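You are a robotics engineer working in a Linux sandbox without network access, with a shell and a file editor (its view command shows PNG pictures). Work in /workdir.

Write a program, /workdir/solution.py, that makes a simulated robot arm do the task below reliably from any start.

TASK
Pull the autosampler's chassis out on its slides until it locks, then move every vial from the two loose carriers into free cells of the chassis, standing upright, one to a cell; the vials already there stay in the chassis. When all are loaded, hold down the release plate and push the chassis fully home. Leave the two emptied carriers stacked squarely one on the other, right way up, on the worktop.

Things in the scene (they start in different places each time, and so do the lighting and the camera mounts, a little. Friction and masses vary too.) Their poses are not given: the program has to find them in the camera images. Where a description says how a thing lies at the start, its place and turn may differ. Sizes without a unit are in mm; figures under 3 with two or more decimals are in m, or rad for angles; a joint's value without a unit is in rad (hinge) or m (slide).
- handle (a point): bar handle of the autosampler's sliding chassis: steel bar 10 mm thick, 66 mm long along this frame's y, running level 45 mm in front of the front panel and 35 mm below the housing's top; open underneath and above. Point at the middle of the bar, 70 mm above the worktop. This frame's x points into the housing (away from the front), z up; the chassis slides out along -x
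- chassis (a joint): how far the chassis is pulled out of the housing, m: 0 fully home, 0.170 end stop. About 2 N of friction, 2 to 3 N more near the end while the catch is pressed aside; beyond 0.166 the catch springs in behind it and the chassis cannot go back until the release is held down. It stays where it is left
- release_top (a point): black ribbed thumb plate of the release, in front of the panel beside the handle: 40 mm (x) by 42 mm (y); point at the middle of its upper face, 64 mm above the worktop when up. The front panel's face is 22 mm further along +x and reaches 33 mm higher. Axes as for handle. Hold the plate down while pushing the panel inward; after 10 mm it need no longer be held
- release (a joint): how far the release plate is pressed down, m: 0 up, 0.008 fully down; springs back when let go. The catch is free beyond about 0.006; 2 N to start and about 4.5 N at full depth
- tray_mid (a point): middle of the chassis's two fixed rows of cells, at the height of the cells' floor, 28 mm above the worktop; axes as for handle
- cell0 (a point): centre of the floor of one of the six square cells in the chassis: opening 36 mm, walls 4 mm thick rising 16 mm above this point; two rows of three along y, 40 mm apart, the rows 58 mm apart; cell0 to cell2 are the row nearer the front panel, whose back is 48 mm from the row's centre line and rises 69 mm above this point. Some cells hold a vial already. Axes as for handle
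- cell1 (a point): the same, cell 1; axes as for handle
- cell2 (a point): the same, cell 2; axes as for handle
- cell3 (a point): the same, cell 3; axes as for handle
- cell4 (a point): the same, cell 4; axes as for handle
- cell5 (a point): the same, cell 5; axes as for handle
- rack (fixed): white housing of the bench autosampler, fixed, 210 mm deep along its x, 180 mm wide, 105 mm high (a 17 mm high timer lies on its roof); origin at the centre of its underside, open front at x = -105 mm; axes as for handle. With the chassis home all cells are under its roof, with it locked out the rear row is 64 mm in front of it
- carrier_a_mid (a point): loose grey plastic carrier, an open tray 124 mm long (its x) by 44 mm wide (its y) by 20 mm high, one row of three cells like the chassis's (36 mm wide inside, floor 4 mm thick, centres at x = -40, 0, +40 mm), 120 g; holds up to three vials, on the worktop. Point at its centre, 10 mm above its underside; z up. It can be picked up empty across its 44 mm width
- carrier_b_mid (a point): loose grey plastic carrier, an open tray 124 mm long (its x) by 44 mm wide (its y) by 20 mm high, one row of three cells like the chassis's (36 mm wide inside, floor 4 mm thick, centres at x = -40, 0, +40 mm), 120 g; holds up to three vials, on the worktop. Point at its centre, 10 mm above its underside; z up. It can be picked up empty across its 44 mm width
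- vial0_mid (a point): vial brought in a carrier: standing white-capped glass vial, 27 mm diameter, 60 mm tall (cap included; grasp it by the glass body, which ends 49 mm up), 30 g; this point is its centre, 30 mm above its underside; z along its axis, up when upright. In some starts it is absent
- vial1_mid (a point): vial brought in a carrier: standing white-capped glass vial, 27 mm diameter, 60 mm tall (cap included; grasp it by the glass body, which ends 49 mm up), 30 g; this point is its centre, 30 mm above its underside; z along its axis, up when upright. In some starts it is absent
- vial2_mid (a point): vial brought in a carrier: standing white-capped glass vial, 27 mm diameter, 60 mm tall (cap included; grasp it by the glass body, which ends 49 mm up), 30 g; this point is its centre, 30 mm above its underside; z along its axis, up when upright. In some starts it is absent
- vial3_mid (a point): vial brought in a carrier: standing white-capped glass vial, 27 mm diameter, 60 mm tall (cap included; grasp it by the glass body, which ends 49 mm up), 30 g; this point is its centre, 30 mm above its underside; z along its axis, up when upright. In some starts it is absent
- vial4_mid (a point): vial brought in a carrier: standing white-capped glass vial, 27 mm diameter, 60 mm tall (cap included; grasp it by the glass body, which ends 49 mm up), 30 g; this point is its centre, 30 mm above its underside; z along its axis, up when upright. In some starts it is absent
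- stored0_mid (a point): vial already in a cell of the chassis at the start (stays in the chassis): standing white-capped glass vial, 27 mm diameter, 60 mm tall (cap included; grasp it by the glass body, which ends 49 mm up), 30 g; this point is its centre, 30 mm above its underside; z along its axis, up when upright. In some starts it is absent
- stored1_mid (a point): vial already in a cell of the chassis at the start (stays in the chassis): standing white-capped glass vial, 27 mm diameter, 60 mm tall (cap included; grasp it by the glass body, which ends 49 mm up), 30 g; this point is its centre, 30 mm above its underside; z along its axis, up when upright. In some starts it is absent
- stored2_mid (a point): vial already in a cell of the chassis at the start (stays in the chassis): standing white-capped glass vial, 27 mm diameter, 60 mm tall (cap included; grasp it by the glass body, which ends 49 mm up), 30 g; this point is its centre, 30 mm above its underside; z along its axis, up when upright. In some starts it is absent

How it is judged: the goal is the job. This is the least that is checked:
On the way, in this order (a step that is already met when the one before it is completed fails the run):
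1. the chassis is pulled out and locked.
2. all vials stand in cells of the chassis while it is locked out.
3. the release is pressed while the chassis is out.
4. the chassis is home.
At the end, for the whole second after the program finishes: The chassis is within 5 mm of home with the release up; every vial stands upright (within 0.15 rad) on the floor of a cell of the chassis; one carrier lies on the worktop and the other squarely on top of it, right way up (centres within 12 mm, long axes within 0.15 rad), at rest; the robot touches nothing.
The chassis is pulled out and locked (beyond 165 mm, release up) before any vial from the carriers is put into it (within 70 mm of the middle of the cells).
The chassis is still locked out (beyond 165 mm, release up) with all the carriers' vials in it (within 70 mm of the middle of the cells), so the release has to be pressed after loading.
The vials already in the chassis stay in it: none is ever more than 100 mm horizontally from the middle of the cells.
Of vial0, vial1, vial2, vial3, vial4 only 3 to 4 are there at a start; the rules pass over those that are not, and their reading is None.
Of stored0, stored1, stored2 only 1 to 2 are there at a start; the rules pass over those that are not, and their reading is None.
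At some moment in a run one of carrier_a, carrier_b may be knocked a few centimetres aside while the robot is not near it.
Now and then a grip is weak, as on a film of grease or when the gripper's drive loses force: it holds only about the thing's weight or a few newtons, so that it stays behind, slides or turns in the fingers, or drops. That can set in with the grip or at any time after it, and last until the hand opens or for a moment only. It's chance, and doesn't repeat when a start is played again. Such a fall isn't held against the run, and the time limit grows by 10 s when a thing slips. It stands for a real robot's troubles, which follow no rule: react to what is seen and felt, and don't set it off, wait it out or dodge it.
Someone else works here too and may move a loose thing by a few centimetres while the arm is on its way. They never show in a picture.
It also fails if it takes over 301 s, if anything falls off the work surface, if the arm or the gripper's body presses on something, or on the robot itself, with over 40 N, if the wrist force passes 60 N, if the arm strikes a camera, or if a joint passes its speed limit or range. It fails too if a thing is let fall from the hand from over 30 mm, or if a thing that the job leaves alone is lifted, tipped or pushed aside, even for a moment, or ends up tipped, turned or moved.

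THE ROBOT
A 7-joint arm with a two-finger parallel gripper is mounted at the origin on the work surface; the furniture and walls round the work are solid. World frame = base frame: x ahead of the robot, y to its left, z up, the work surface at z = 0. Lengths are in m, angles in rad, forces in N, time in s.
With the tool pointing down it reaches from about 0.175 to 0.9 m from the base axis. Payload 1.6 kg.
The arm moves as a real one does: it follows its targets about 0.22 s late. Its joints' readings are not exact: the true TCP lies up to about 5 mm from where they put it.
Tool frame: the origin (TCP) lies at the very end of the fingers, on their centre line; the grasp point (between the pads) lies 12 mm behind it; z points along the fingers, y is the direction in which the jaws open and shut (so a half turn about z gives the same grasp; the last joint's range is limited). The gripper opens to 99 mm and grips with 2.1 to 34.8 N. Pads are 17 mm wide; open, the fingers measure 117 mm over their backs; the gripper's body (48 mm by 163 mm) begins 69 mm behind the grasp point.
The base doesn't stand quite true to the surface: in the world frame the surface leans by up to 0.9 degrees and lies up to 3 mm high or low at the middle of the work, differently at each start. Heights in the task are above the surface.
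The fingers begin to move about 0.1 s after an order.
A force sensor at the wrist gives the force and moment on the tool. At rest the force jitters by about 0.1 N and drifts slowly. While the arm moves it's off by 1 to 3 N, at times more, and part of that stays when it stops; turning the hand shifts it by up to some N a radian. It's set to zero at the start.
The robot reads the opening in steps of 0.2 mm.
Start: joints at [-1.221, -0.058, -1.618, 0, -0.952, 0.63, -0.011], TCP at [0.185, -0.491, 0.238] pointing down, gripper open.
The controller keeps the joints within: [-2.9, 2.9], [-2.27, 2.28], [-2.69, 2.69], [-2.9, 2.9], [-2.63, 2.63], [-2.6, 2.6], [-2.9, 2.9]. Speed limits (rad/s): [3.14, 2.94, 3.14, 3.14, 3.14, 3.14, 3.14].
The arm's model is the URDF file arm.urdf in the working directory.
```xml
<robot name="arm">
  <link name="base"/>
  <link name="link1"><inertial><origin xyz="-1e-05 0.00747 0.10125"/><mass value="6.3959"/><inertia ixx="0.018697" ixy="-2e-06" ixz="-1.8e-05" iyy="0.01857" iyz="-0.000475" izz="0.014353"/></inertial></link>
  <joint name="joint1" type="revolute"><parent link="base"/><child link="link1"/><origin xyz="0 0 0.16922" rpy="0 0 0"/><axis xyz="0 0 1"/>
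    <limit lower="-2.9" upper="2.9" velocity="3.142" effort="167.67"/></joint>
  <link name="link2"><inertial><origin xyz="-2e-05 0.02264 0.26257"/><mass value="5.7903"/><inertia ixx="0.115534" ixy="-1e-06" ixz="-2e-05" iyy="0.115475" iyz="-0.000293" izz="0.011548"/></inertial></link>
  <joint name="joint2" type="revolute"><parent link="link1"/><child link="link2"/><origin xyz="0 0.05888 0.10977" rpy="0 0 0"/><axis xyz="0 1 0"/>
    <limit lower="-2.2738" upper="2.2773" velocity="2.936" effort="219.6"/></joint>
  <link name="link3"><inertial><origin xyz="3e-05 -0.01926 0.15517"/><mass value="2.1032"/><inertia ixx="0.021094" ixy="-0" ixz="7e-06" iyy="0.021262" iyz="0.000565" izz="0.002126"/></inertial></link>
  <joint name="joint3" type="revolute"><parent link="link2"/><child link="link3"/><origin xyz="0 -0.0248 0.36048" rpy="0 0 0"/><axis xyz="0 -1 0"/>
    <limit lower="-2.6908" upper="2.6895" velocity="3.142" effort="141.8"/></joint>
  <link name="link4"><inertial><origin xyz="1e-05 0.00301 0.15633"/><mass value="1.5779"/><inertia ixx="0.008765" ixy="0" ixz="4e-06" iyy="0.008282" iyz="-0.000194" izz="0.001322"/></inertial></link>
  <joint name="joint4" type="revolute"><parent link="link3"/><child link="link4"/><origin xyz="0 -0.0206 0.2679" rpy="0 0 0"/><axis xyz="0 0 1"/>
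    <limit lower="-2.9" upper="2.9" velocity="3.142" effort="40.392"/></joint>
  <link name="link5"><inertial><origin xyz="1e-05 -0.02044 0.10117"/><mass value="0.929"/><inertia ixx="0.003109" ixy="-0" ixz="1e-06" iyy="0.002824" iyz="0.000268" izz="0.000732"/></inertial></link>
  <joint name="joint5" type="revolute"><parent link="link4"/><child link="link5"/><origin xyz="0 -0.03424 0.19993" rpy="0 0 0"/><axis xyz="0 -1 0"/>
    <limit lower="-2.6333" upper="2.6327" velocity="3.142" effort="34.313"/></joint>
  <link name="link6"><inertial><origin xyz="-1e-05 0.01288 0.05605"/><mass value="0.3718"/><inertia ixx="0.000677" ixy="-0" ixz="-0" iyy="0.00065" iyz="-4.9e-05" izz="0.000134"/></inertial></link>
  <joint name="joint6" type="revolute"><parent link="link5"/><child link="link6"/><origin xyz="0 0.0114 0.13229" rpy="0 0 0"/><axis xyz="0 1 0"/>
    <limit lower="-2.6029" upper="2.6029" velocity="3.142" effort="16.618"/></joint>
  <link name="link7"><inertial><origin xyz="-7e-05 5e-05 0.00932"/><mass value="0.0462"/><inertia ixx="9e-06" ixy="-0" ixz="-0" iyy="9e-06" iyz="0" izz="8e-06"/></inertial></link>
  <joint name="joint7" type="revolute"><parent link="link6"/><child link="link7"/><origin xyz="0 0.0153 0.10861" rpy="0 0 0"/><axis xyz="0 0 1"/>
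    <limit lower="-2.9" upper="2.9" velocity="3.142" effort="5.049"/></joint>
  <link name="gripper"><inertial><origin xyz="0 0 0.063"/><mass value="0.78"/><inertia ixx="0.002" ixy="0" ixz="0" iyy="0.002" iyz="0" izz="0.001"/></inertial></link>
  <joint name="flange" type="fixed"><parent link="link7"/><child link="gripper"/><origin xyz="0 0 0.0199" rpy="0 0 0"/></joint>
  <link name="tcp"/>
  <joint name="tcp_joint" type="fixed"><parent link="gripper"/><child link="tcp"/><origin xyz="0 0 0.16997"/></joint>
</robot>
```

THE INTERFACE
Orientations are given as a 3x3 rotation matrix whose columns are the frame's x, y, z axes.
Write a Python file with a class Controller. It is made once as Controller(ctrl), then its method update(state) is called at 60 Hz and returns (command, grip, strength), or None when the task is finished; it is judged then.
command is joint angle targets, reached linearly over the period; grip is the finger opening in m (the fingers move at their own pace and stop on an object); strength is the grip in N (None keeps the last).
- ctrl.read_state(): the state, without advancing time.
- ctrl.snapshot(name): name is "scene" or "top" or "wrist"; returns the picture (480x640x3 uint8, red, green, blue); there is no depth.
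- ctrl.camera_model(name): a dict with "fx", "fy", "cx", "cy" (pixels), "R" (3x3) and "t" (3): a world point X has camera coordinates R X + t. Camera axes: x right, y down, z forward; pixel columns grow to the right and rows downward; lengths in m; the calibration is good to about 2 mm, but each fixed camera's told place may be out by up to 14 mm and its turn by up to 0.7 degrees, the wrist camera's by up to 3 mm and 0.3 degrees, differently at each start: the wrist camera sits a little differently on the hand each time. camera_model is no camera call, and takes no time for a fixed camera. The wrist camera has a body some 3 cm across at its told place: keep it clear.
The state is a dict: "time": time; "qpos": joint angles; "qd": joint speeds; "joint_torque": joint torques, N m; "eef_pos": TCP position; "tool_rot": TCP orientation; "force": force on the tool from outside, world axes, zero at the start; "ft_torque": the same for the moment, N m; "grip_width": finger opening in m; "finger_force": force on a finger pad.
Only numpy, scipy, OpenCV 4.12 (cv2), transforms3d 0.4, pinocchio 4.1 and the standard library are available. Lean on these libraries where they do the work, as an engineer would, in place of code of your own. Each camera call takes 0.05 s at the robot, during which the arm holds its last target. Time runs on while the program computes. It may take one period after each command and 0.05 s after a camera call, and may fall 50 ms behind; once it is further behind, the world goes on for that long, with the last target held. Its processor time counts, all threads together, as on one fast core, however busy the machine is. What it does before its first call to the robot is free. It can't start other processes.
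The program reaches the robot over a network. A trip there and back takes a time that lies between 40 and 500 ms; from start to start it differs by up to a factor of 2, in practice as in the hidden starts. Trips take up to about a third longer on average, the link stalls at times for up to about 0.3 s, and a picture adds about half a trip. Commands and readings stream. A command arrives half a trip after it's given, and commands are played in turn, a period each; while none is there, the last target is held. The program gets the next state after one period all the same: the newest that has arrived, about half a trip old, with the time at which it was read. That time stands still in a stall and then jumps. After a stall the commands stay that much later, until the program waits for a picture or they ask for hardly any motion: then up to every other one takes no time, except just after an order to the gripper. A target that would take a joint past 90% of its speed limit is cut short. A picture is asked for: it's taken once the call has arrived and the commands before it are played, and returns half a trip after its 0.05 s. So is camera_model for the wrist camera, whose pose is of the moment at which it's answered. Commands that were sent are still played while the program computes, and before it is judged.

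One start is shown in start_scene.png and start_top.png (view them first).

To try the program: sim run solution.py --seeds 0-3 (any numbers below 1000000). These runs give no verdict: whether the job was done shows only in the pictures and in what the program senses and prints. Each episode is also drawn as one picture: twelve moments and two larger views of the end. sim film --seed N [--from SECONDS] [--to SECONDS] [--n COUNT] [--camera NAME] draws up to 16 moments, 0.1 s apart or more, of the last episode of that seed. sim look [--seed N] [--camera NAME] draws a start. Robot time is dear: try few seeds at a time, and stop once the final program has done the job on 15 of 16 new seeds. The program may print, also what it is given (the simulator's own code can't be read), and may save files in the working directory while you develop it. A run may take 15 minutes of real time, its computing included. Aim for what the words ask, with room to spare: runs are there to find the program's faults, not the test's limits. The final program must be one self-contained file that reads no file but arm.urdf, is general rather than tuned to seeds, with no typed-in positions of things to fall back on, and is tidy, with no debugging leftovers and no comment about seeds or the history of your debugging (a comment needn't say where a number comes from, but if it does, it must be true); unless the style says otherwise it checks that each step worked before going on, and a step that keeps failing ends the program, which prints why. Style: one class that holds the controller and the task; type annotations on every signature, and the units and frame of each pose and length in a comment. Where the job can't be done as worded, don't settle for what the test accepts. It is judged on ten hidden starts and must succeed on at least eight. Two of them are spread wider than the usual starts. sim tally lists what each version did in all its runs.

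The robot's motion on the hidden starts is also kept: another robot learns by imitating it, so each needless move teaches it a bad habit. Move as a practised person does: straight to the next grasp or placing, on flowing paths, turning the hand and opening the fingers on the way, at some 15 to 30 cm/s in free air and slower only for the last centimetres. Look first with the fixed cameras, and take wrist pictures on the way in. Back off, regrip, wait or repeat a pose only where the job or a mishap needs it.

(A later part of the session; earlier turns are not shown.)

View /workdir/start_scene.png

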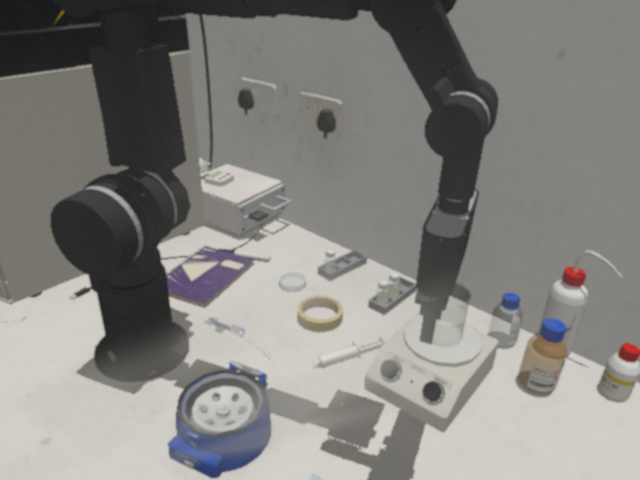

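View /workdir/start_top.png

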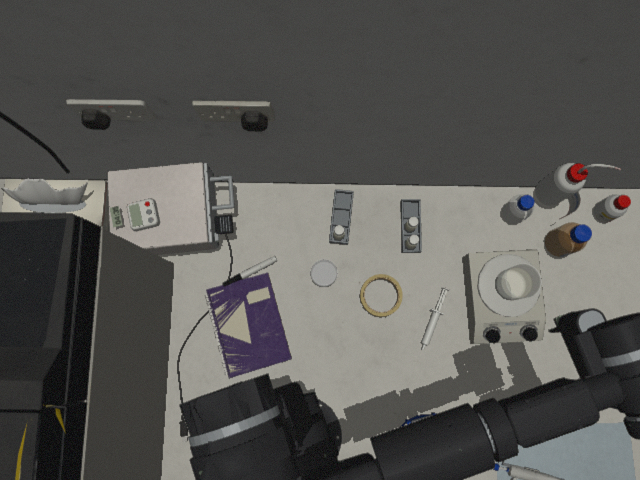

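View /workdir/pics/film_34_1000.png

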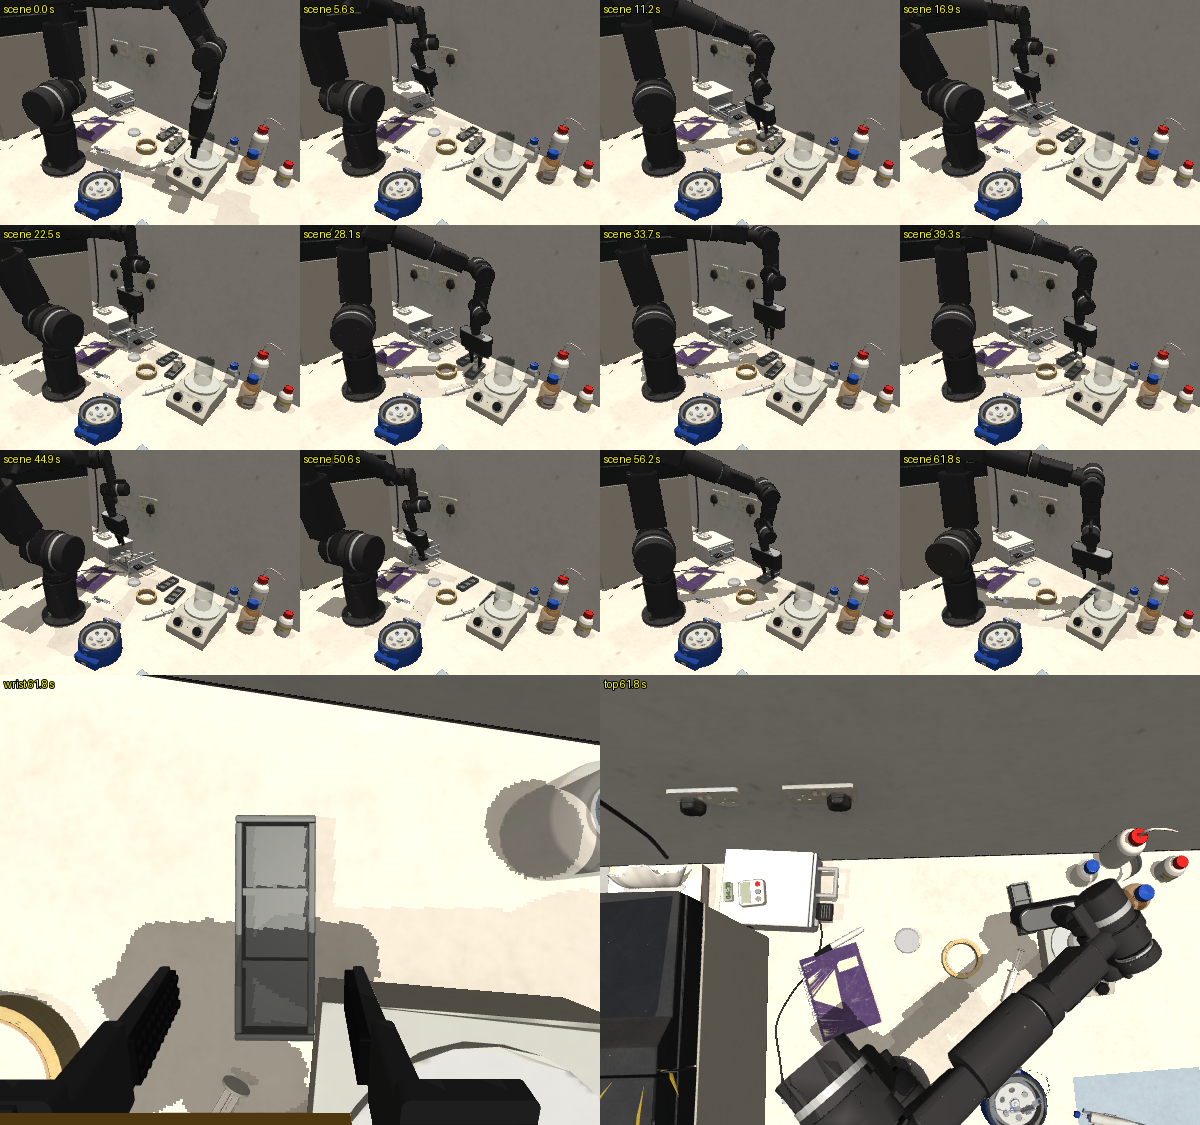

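```bash
cd /workdir && sim run solution.py --seeds 1004-1009 | grep -v drawn
```

```text
seed 1004: ran (57.26 s, 1.68 s of it while the program computed)
  peaks (forces smoothed over 0.04 s; joint_speed as a share of its limit): {'wrist_N': 13.15, 'joint_speed': 0.31}; upsets: ['carrier_b knocked at 8.4 s']
  printed:
    Job done.
seed 1005: ran (53.33 s, 1.83 s of it while the program computed)
  peaks (forces smoothed over 0.04 s; joint_speed as a share of its limit): {'wrist_N': 13.87, 'joint_speed': 0.3}
  printed:
    Job done.
seed 1006: ran (52.43 s, 1.8 s of it while the program computed)
  peaks (forces smoothed over 0.04 s; joint_speed as a share of its limit): {'wrist_N': 26.31, 'joint_speed': 0.56}; upsets: ['carrier_a knocked at 32.8 s']
  printed:
    Job done.
seed 1007: ran (57.08 s, 1.81 s of it while the program computed)
  peaks (forces smoothed over 0.04 s; joint_speed as a share of its limit): {'wrist_N': 14.71, 'joint_speed': 0.35}; upsets: ['carrier_a knocked at 20.9 s']
  printed:
    The vial slipped from the fingers.
    The carrier has moved; following it.
    Job done.
seed 1008: ran (60.81 s, 1.96 s of it while the program computed)
  peaks (forces smoothed over 0.04 s; joint_speed as a share of its limit): {'wrist_N': 12.72, 'joint_speed': 0.43}; upsets: ['carrier_b knocked at 15.7 s']
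  printed:
    Job done.
seed 1009: ran (52.09 s, 1.95 s of it while the program computed)
  peaks (forces smoothed over 0.04 s; joint_speed as a share of its limit): {'wrist_N': 16.06, 'joint_speed': 0.4}; upsets: ['carrier_a knocked at 6.5 s']
  printed:
    The carrier has moved; following it.
    Job done.
6 run
```

```bash
cd /workdir && sim run solution.py --seeds 1010-1015 | grep -v drawn; cat > dev/ends.py <<'E'
import cv2,glob,sys,numpy as np,os
ims=[]
for s in range(int(sys.argv[1]),int(sys.argv[2])+1):
    f=max(glob.glob(f'pics/film_*_{s}.png'),key=os.path.getmtime); im=cv2.imread(f)[675:]
    im=cv2.resize(im,None,fx=.75,fy=.75); cv2.putText(im,str(s),(380,30),0,.9,(0,0,255),2); ims.append(im)
cv2.imwrite(sys.argv[3],np.vstack([np.hstack(ims[i:i+2]) for i in range(0,len(ims),2)]))
E
python dev/ends.py 1000 1007 m1.png; python dev/ends.py 1008 1015 m2.png
```

```text
seed 1010: ran (65.34 s, 2.09 s of it while the program computed)
  peaks (forces smoothed over 0.04 s; joint_speed as a share of its limit): {'wrist_N': 13.35, 'joint_speed': 0.38}; upsets: ['carrier_b knocked at 28.2 s']
  printed:
    The vial slipped from the fingers.
    The carrier has moved; following it.
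    Job done.
seed 1011: ran (58.45 s, 1.92 s of it while the program computed)
  peaks (forces smoothed over 0.04 s; joint_speed as a share of its limit): {'wrist_N': 14.54, 'joint_speed': 0.48}; upsets: ['carrier_a knocked at 13.2 s']
  printed:
    The carrier has moved; following it.
    Job done.
seed 1012: ran (57.88 s, 1.88 s of it while the program computed)
  peaks (forces smoothed over 0.04 s; joint_speed as a share of its limit): {'wrist_N': 16.43, 'joint_speed': 0.4}; upsets: ['carrier_a knocked at 21.7 s']
  printed:
    The carrier has moved; following it.
    Job done.
seed 1013: ran (58.67 s, 2.02 s of it while the program computed)
  peaks (forces smoothed over 0.04 s; joint_speed as a share of its limit): {'wrist_N': 15.7, 'joint_speed': 0.42}; upsets: ['carrier_a knocked at 31.5 s']
  printed:
    The carrier has moved; following it.
    Job done.
seed 1014: ran (60.76 s, 2.06 s of it while the program computed)
  peaks (forces smoothed over 0.04 s; joint_speed as a share of its limit): {'wrist_N': 16.08, 'joint_speed': 0.3}; upsets: ['carrier_b knocked at 39.2 s']
  printed:
    The carrier has moved; following it.
    Job done.
seed 1015: ran (53.26 s, 1.75 s of it while the program computed)
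  peaks (forces smoothed over 0.04 s; joint_speed as a share of its limit): {'wrist_N': 18.31, 'joint_speed': 0.43}; upsets: ['carrier_b knocked at 39.2 s']
  printed:
    The carrier has moved; following it.
    Job done.
6 run
```

View /workdir/m1.png

View /workdir/m2.png

```bash
cd /workdir && sim tally | tail -8
```

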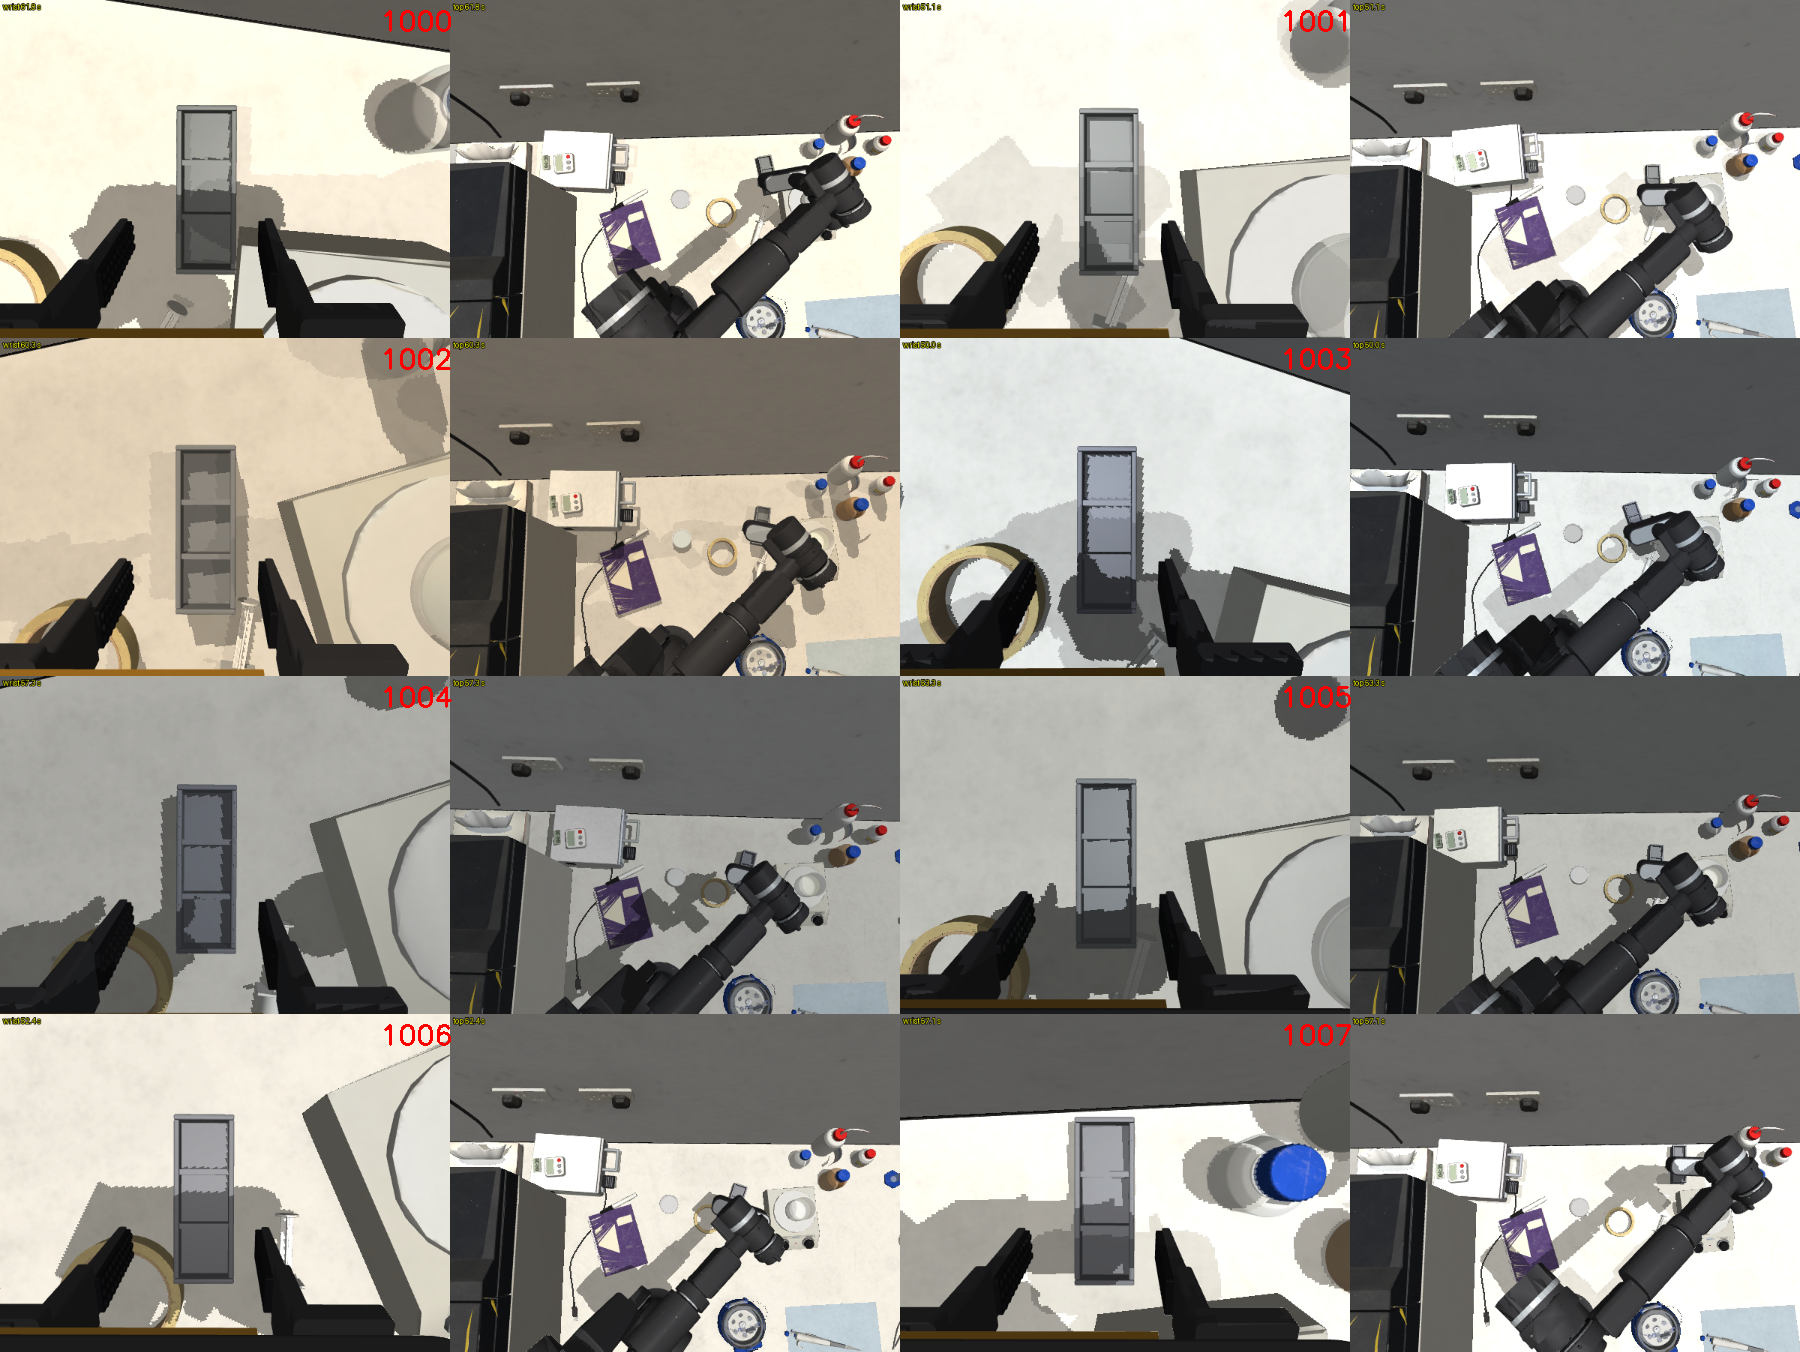

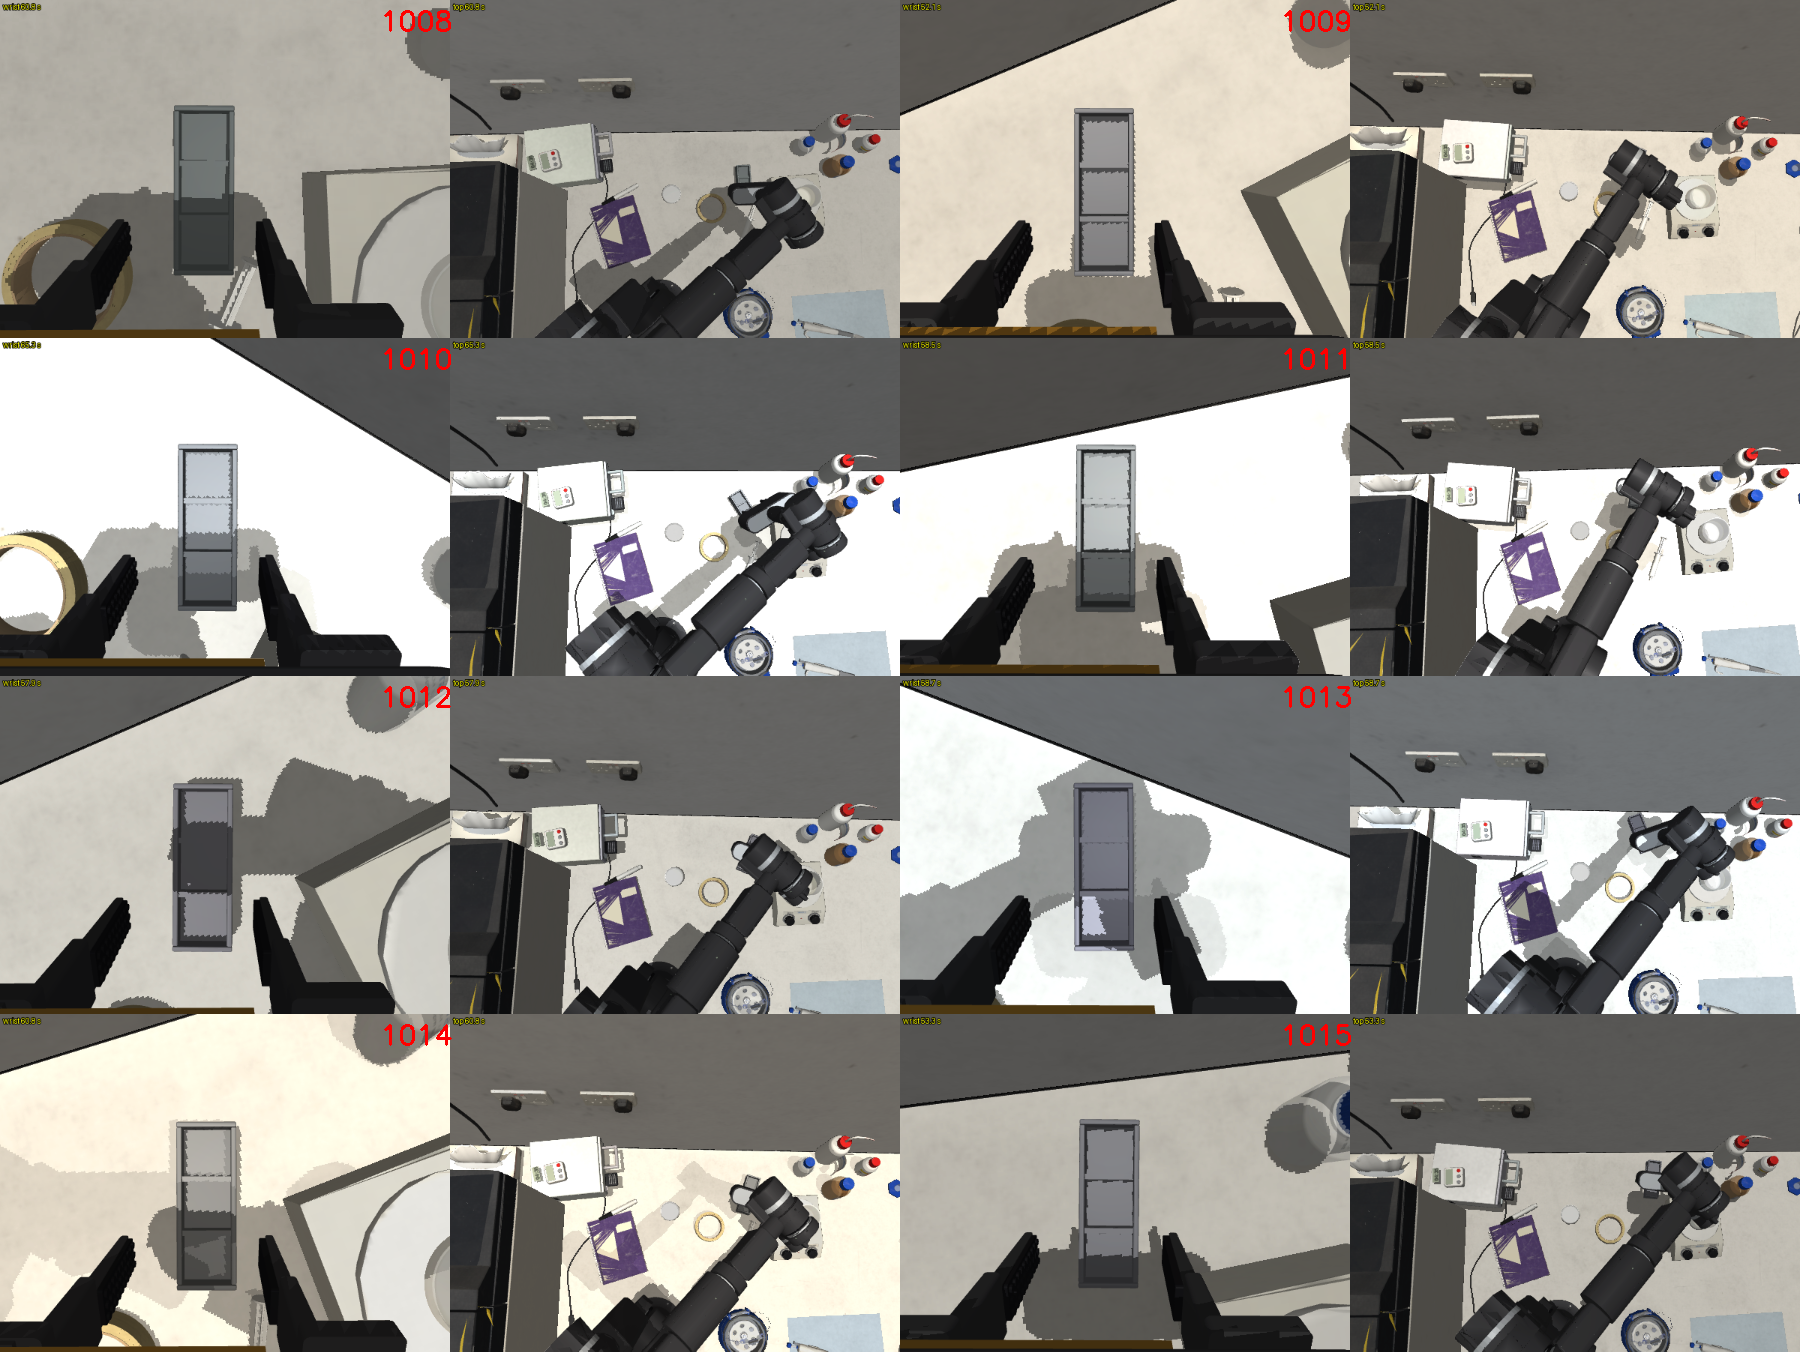

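```text
version 7, dev/run.py: 6 runs, on seeds 0-5; peak wrist force 73 N, highest fall 0 mm
version 8, dev/run.py: 6 runs, on seeds 4-5,111,252,260,284; peak wrist force 20 N, highest fall 2 mm
version 9, dev/run.py: 5 runs, on seeds 400-404; peak wrist force 17 N, highest fall 0 mm
version 10, dev/run.py: 2 runs, on seeds 405-406; peak wrist force 21 N, highest fall 93 mm
version 11, dev/run.py: 1 runs, on seeds 406; peak wrist force 12 N, highest fall 101 mm
version 12, dev/run.py: 1 runs, on seeds 406; peak wrist force 13 N, highest fall 87 mm
version 13, dev/run.py: 1 runs, on seeds 406; peak wrist force 23 N, highest fall 0 mm
version 14, solution.py as it stands: 16 runs, on seeds 1000-1015; peak wrist force 26 N, highest fall 2 mm
```

```bash
cd /workdir && i=1000; for T in 61.8 51.1 60.3 50 57.3 53.3 52.4 57.1 60.8 52.1 65.3 58.5 57.9 58.7 60.8 53.3; do a=$(python -c "print($T-19)"); b=$(python -c "print($T-16)"); sim film --seed $i --from $a --to $b --n 4 --camera wrist | grep -o '/workdir[^ ]*png'; i=$((i+1)); done > dev/fl.txt; python - <<'E'
import cv2,numpy as np
ims=[cv2.imread(f.strip()) for f in open('/workdir/dev/fl.txt')]
print(len(ims),ims[0].shape)
ims=[cv2.resize(i,(960,int(i.shape[0]*960/i.shape[1]))) for i in ims]
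cv2.imwrite('/workdir/m1.png',np.vstack([np.hstack(ims[i:i+2]) for i in range(0,16,2)]))
E
sim film --seed 1006 --from 44 --to 52 --n 16 --camera wrist
```

```text
16 (900, 1200, 3)
picture: /workdir/pics/part_16_1006.png
```

```bash
cd /workdir && python - <<'E'
import cv2,numpy as np
ims=[cv2.imread(f.strip()) for f in open('/workdir/dev/fl.txt')]
o=[]
for k,i in enumerate(ims):
    r=np.hstack([i[:450],i[450:]]); r=cv2.resize(r,(960,180),interpolation=cv2.INTER_AREA); cv2.putText(r,str(1000+k),(2,172),0,.6,(0,0,255),2); o.append(r)
cv2.imwrite('/workdir/m1.png',np.vstack([np.hstack(o[i:i+2]) for i in range(0,16,2)]))
E
```

View /workdir/m1.png

View /workdir/pics/part_16_1006.png

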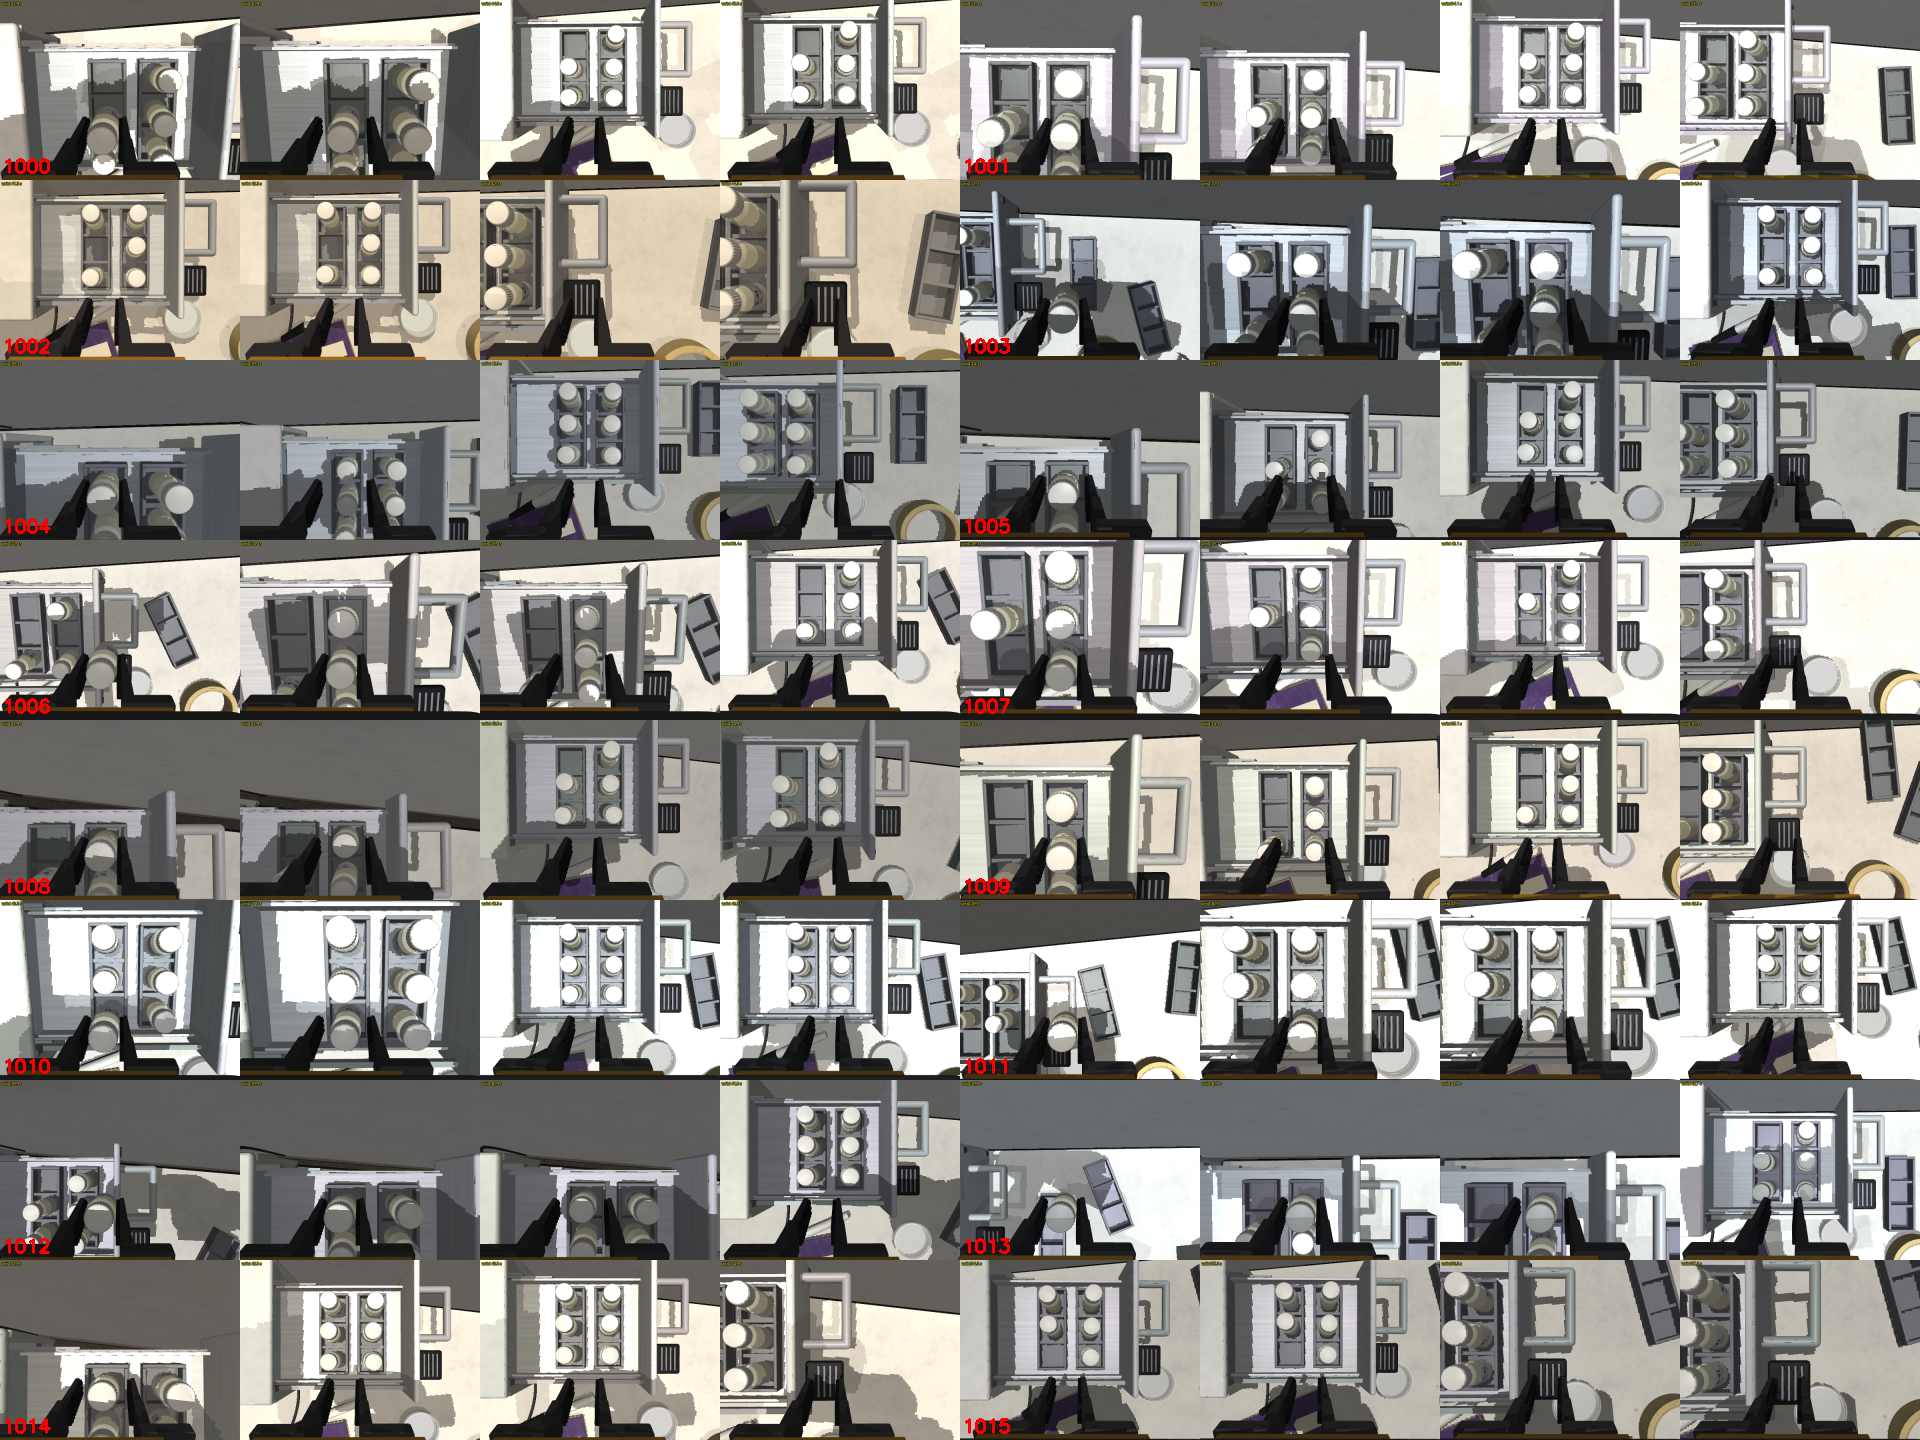

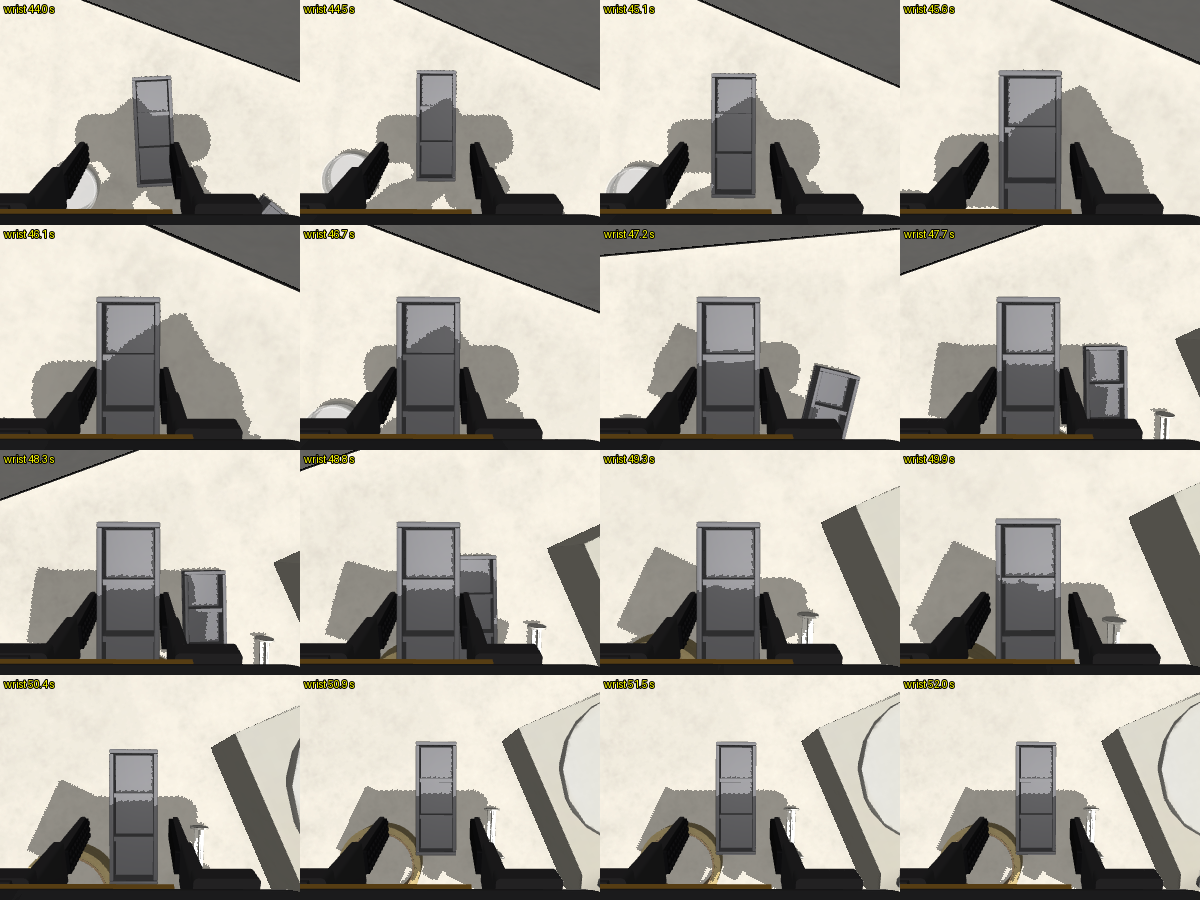

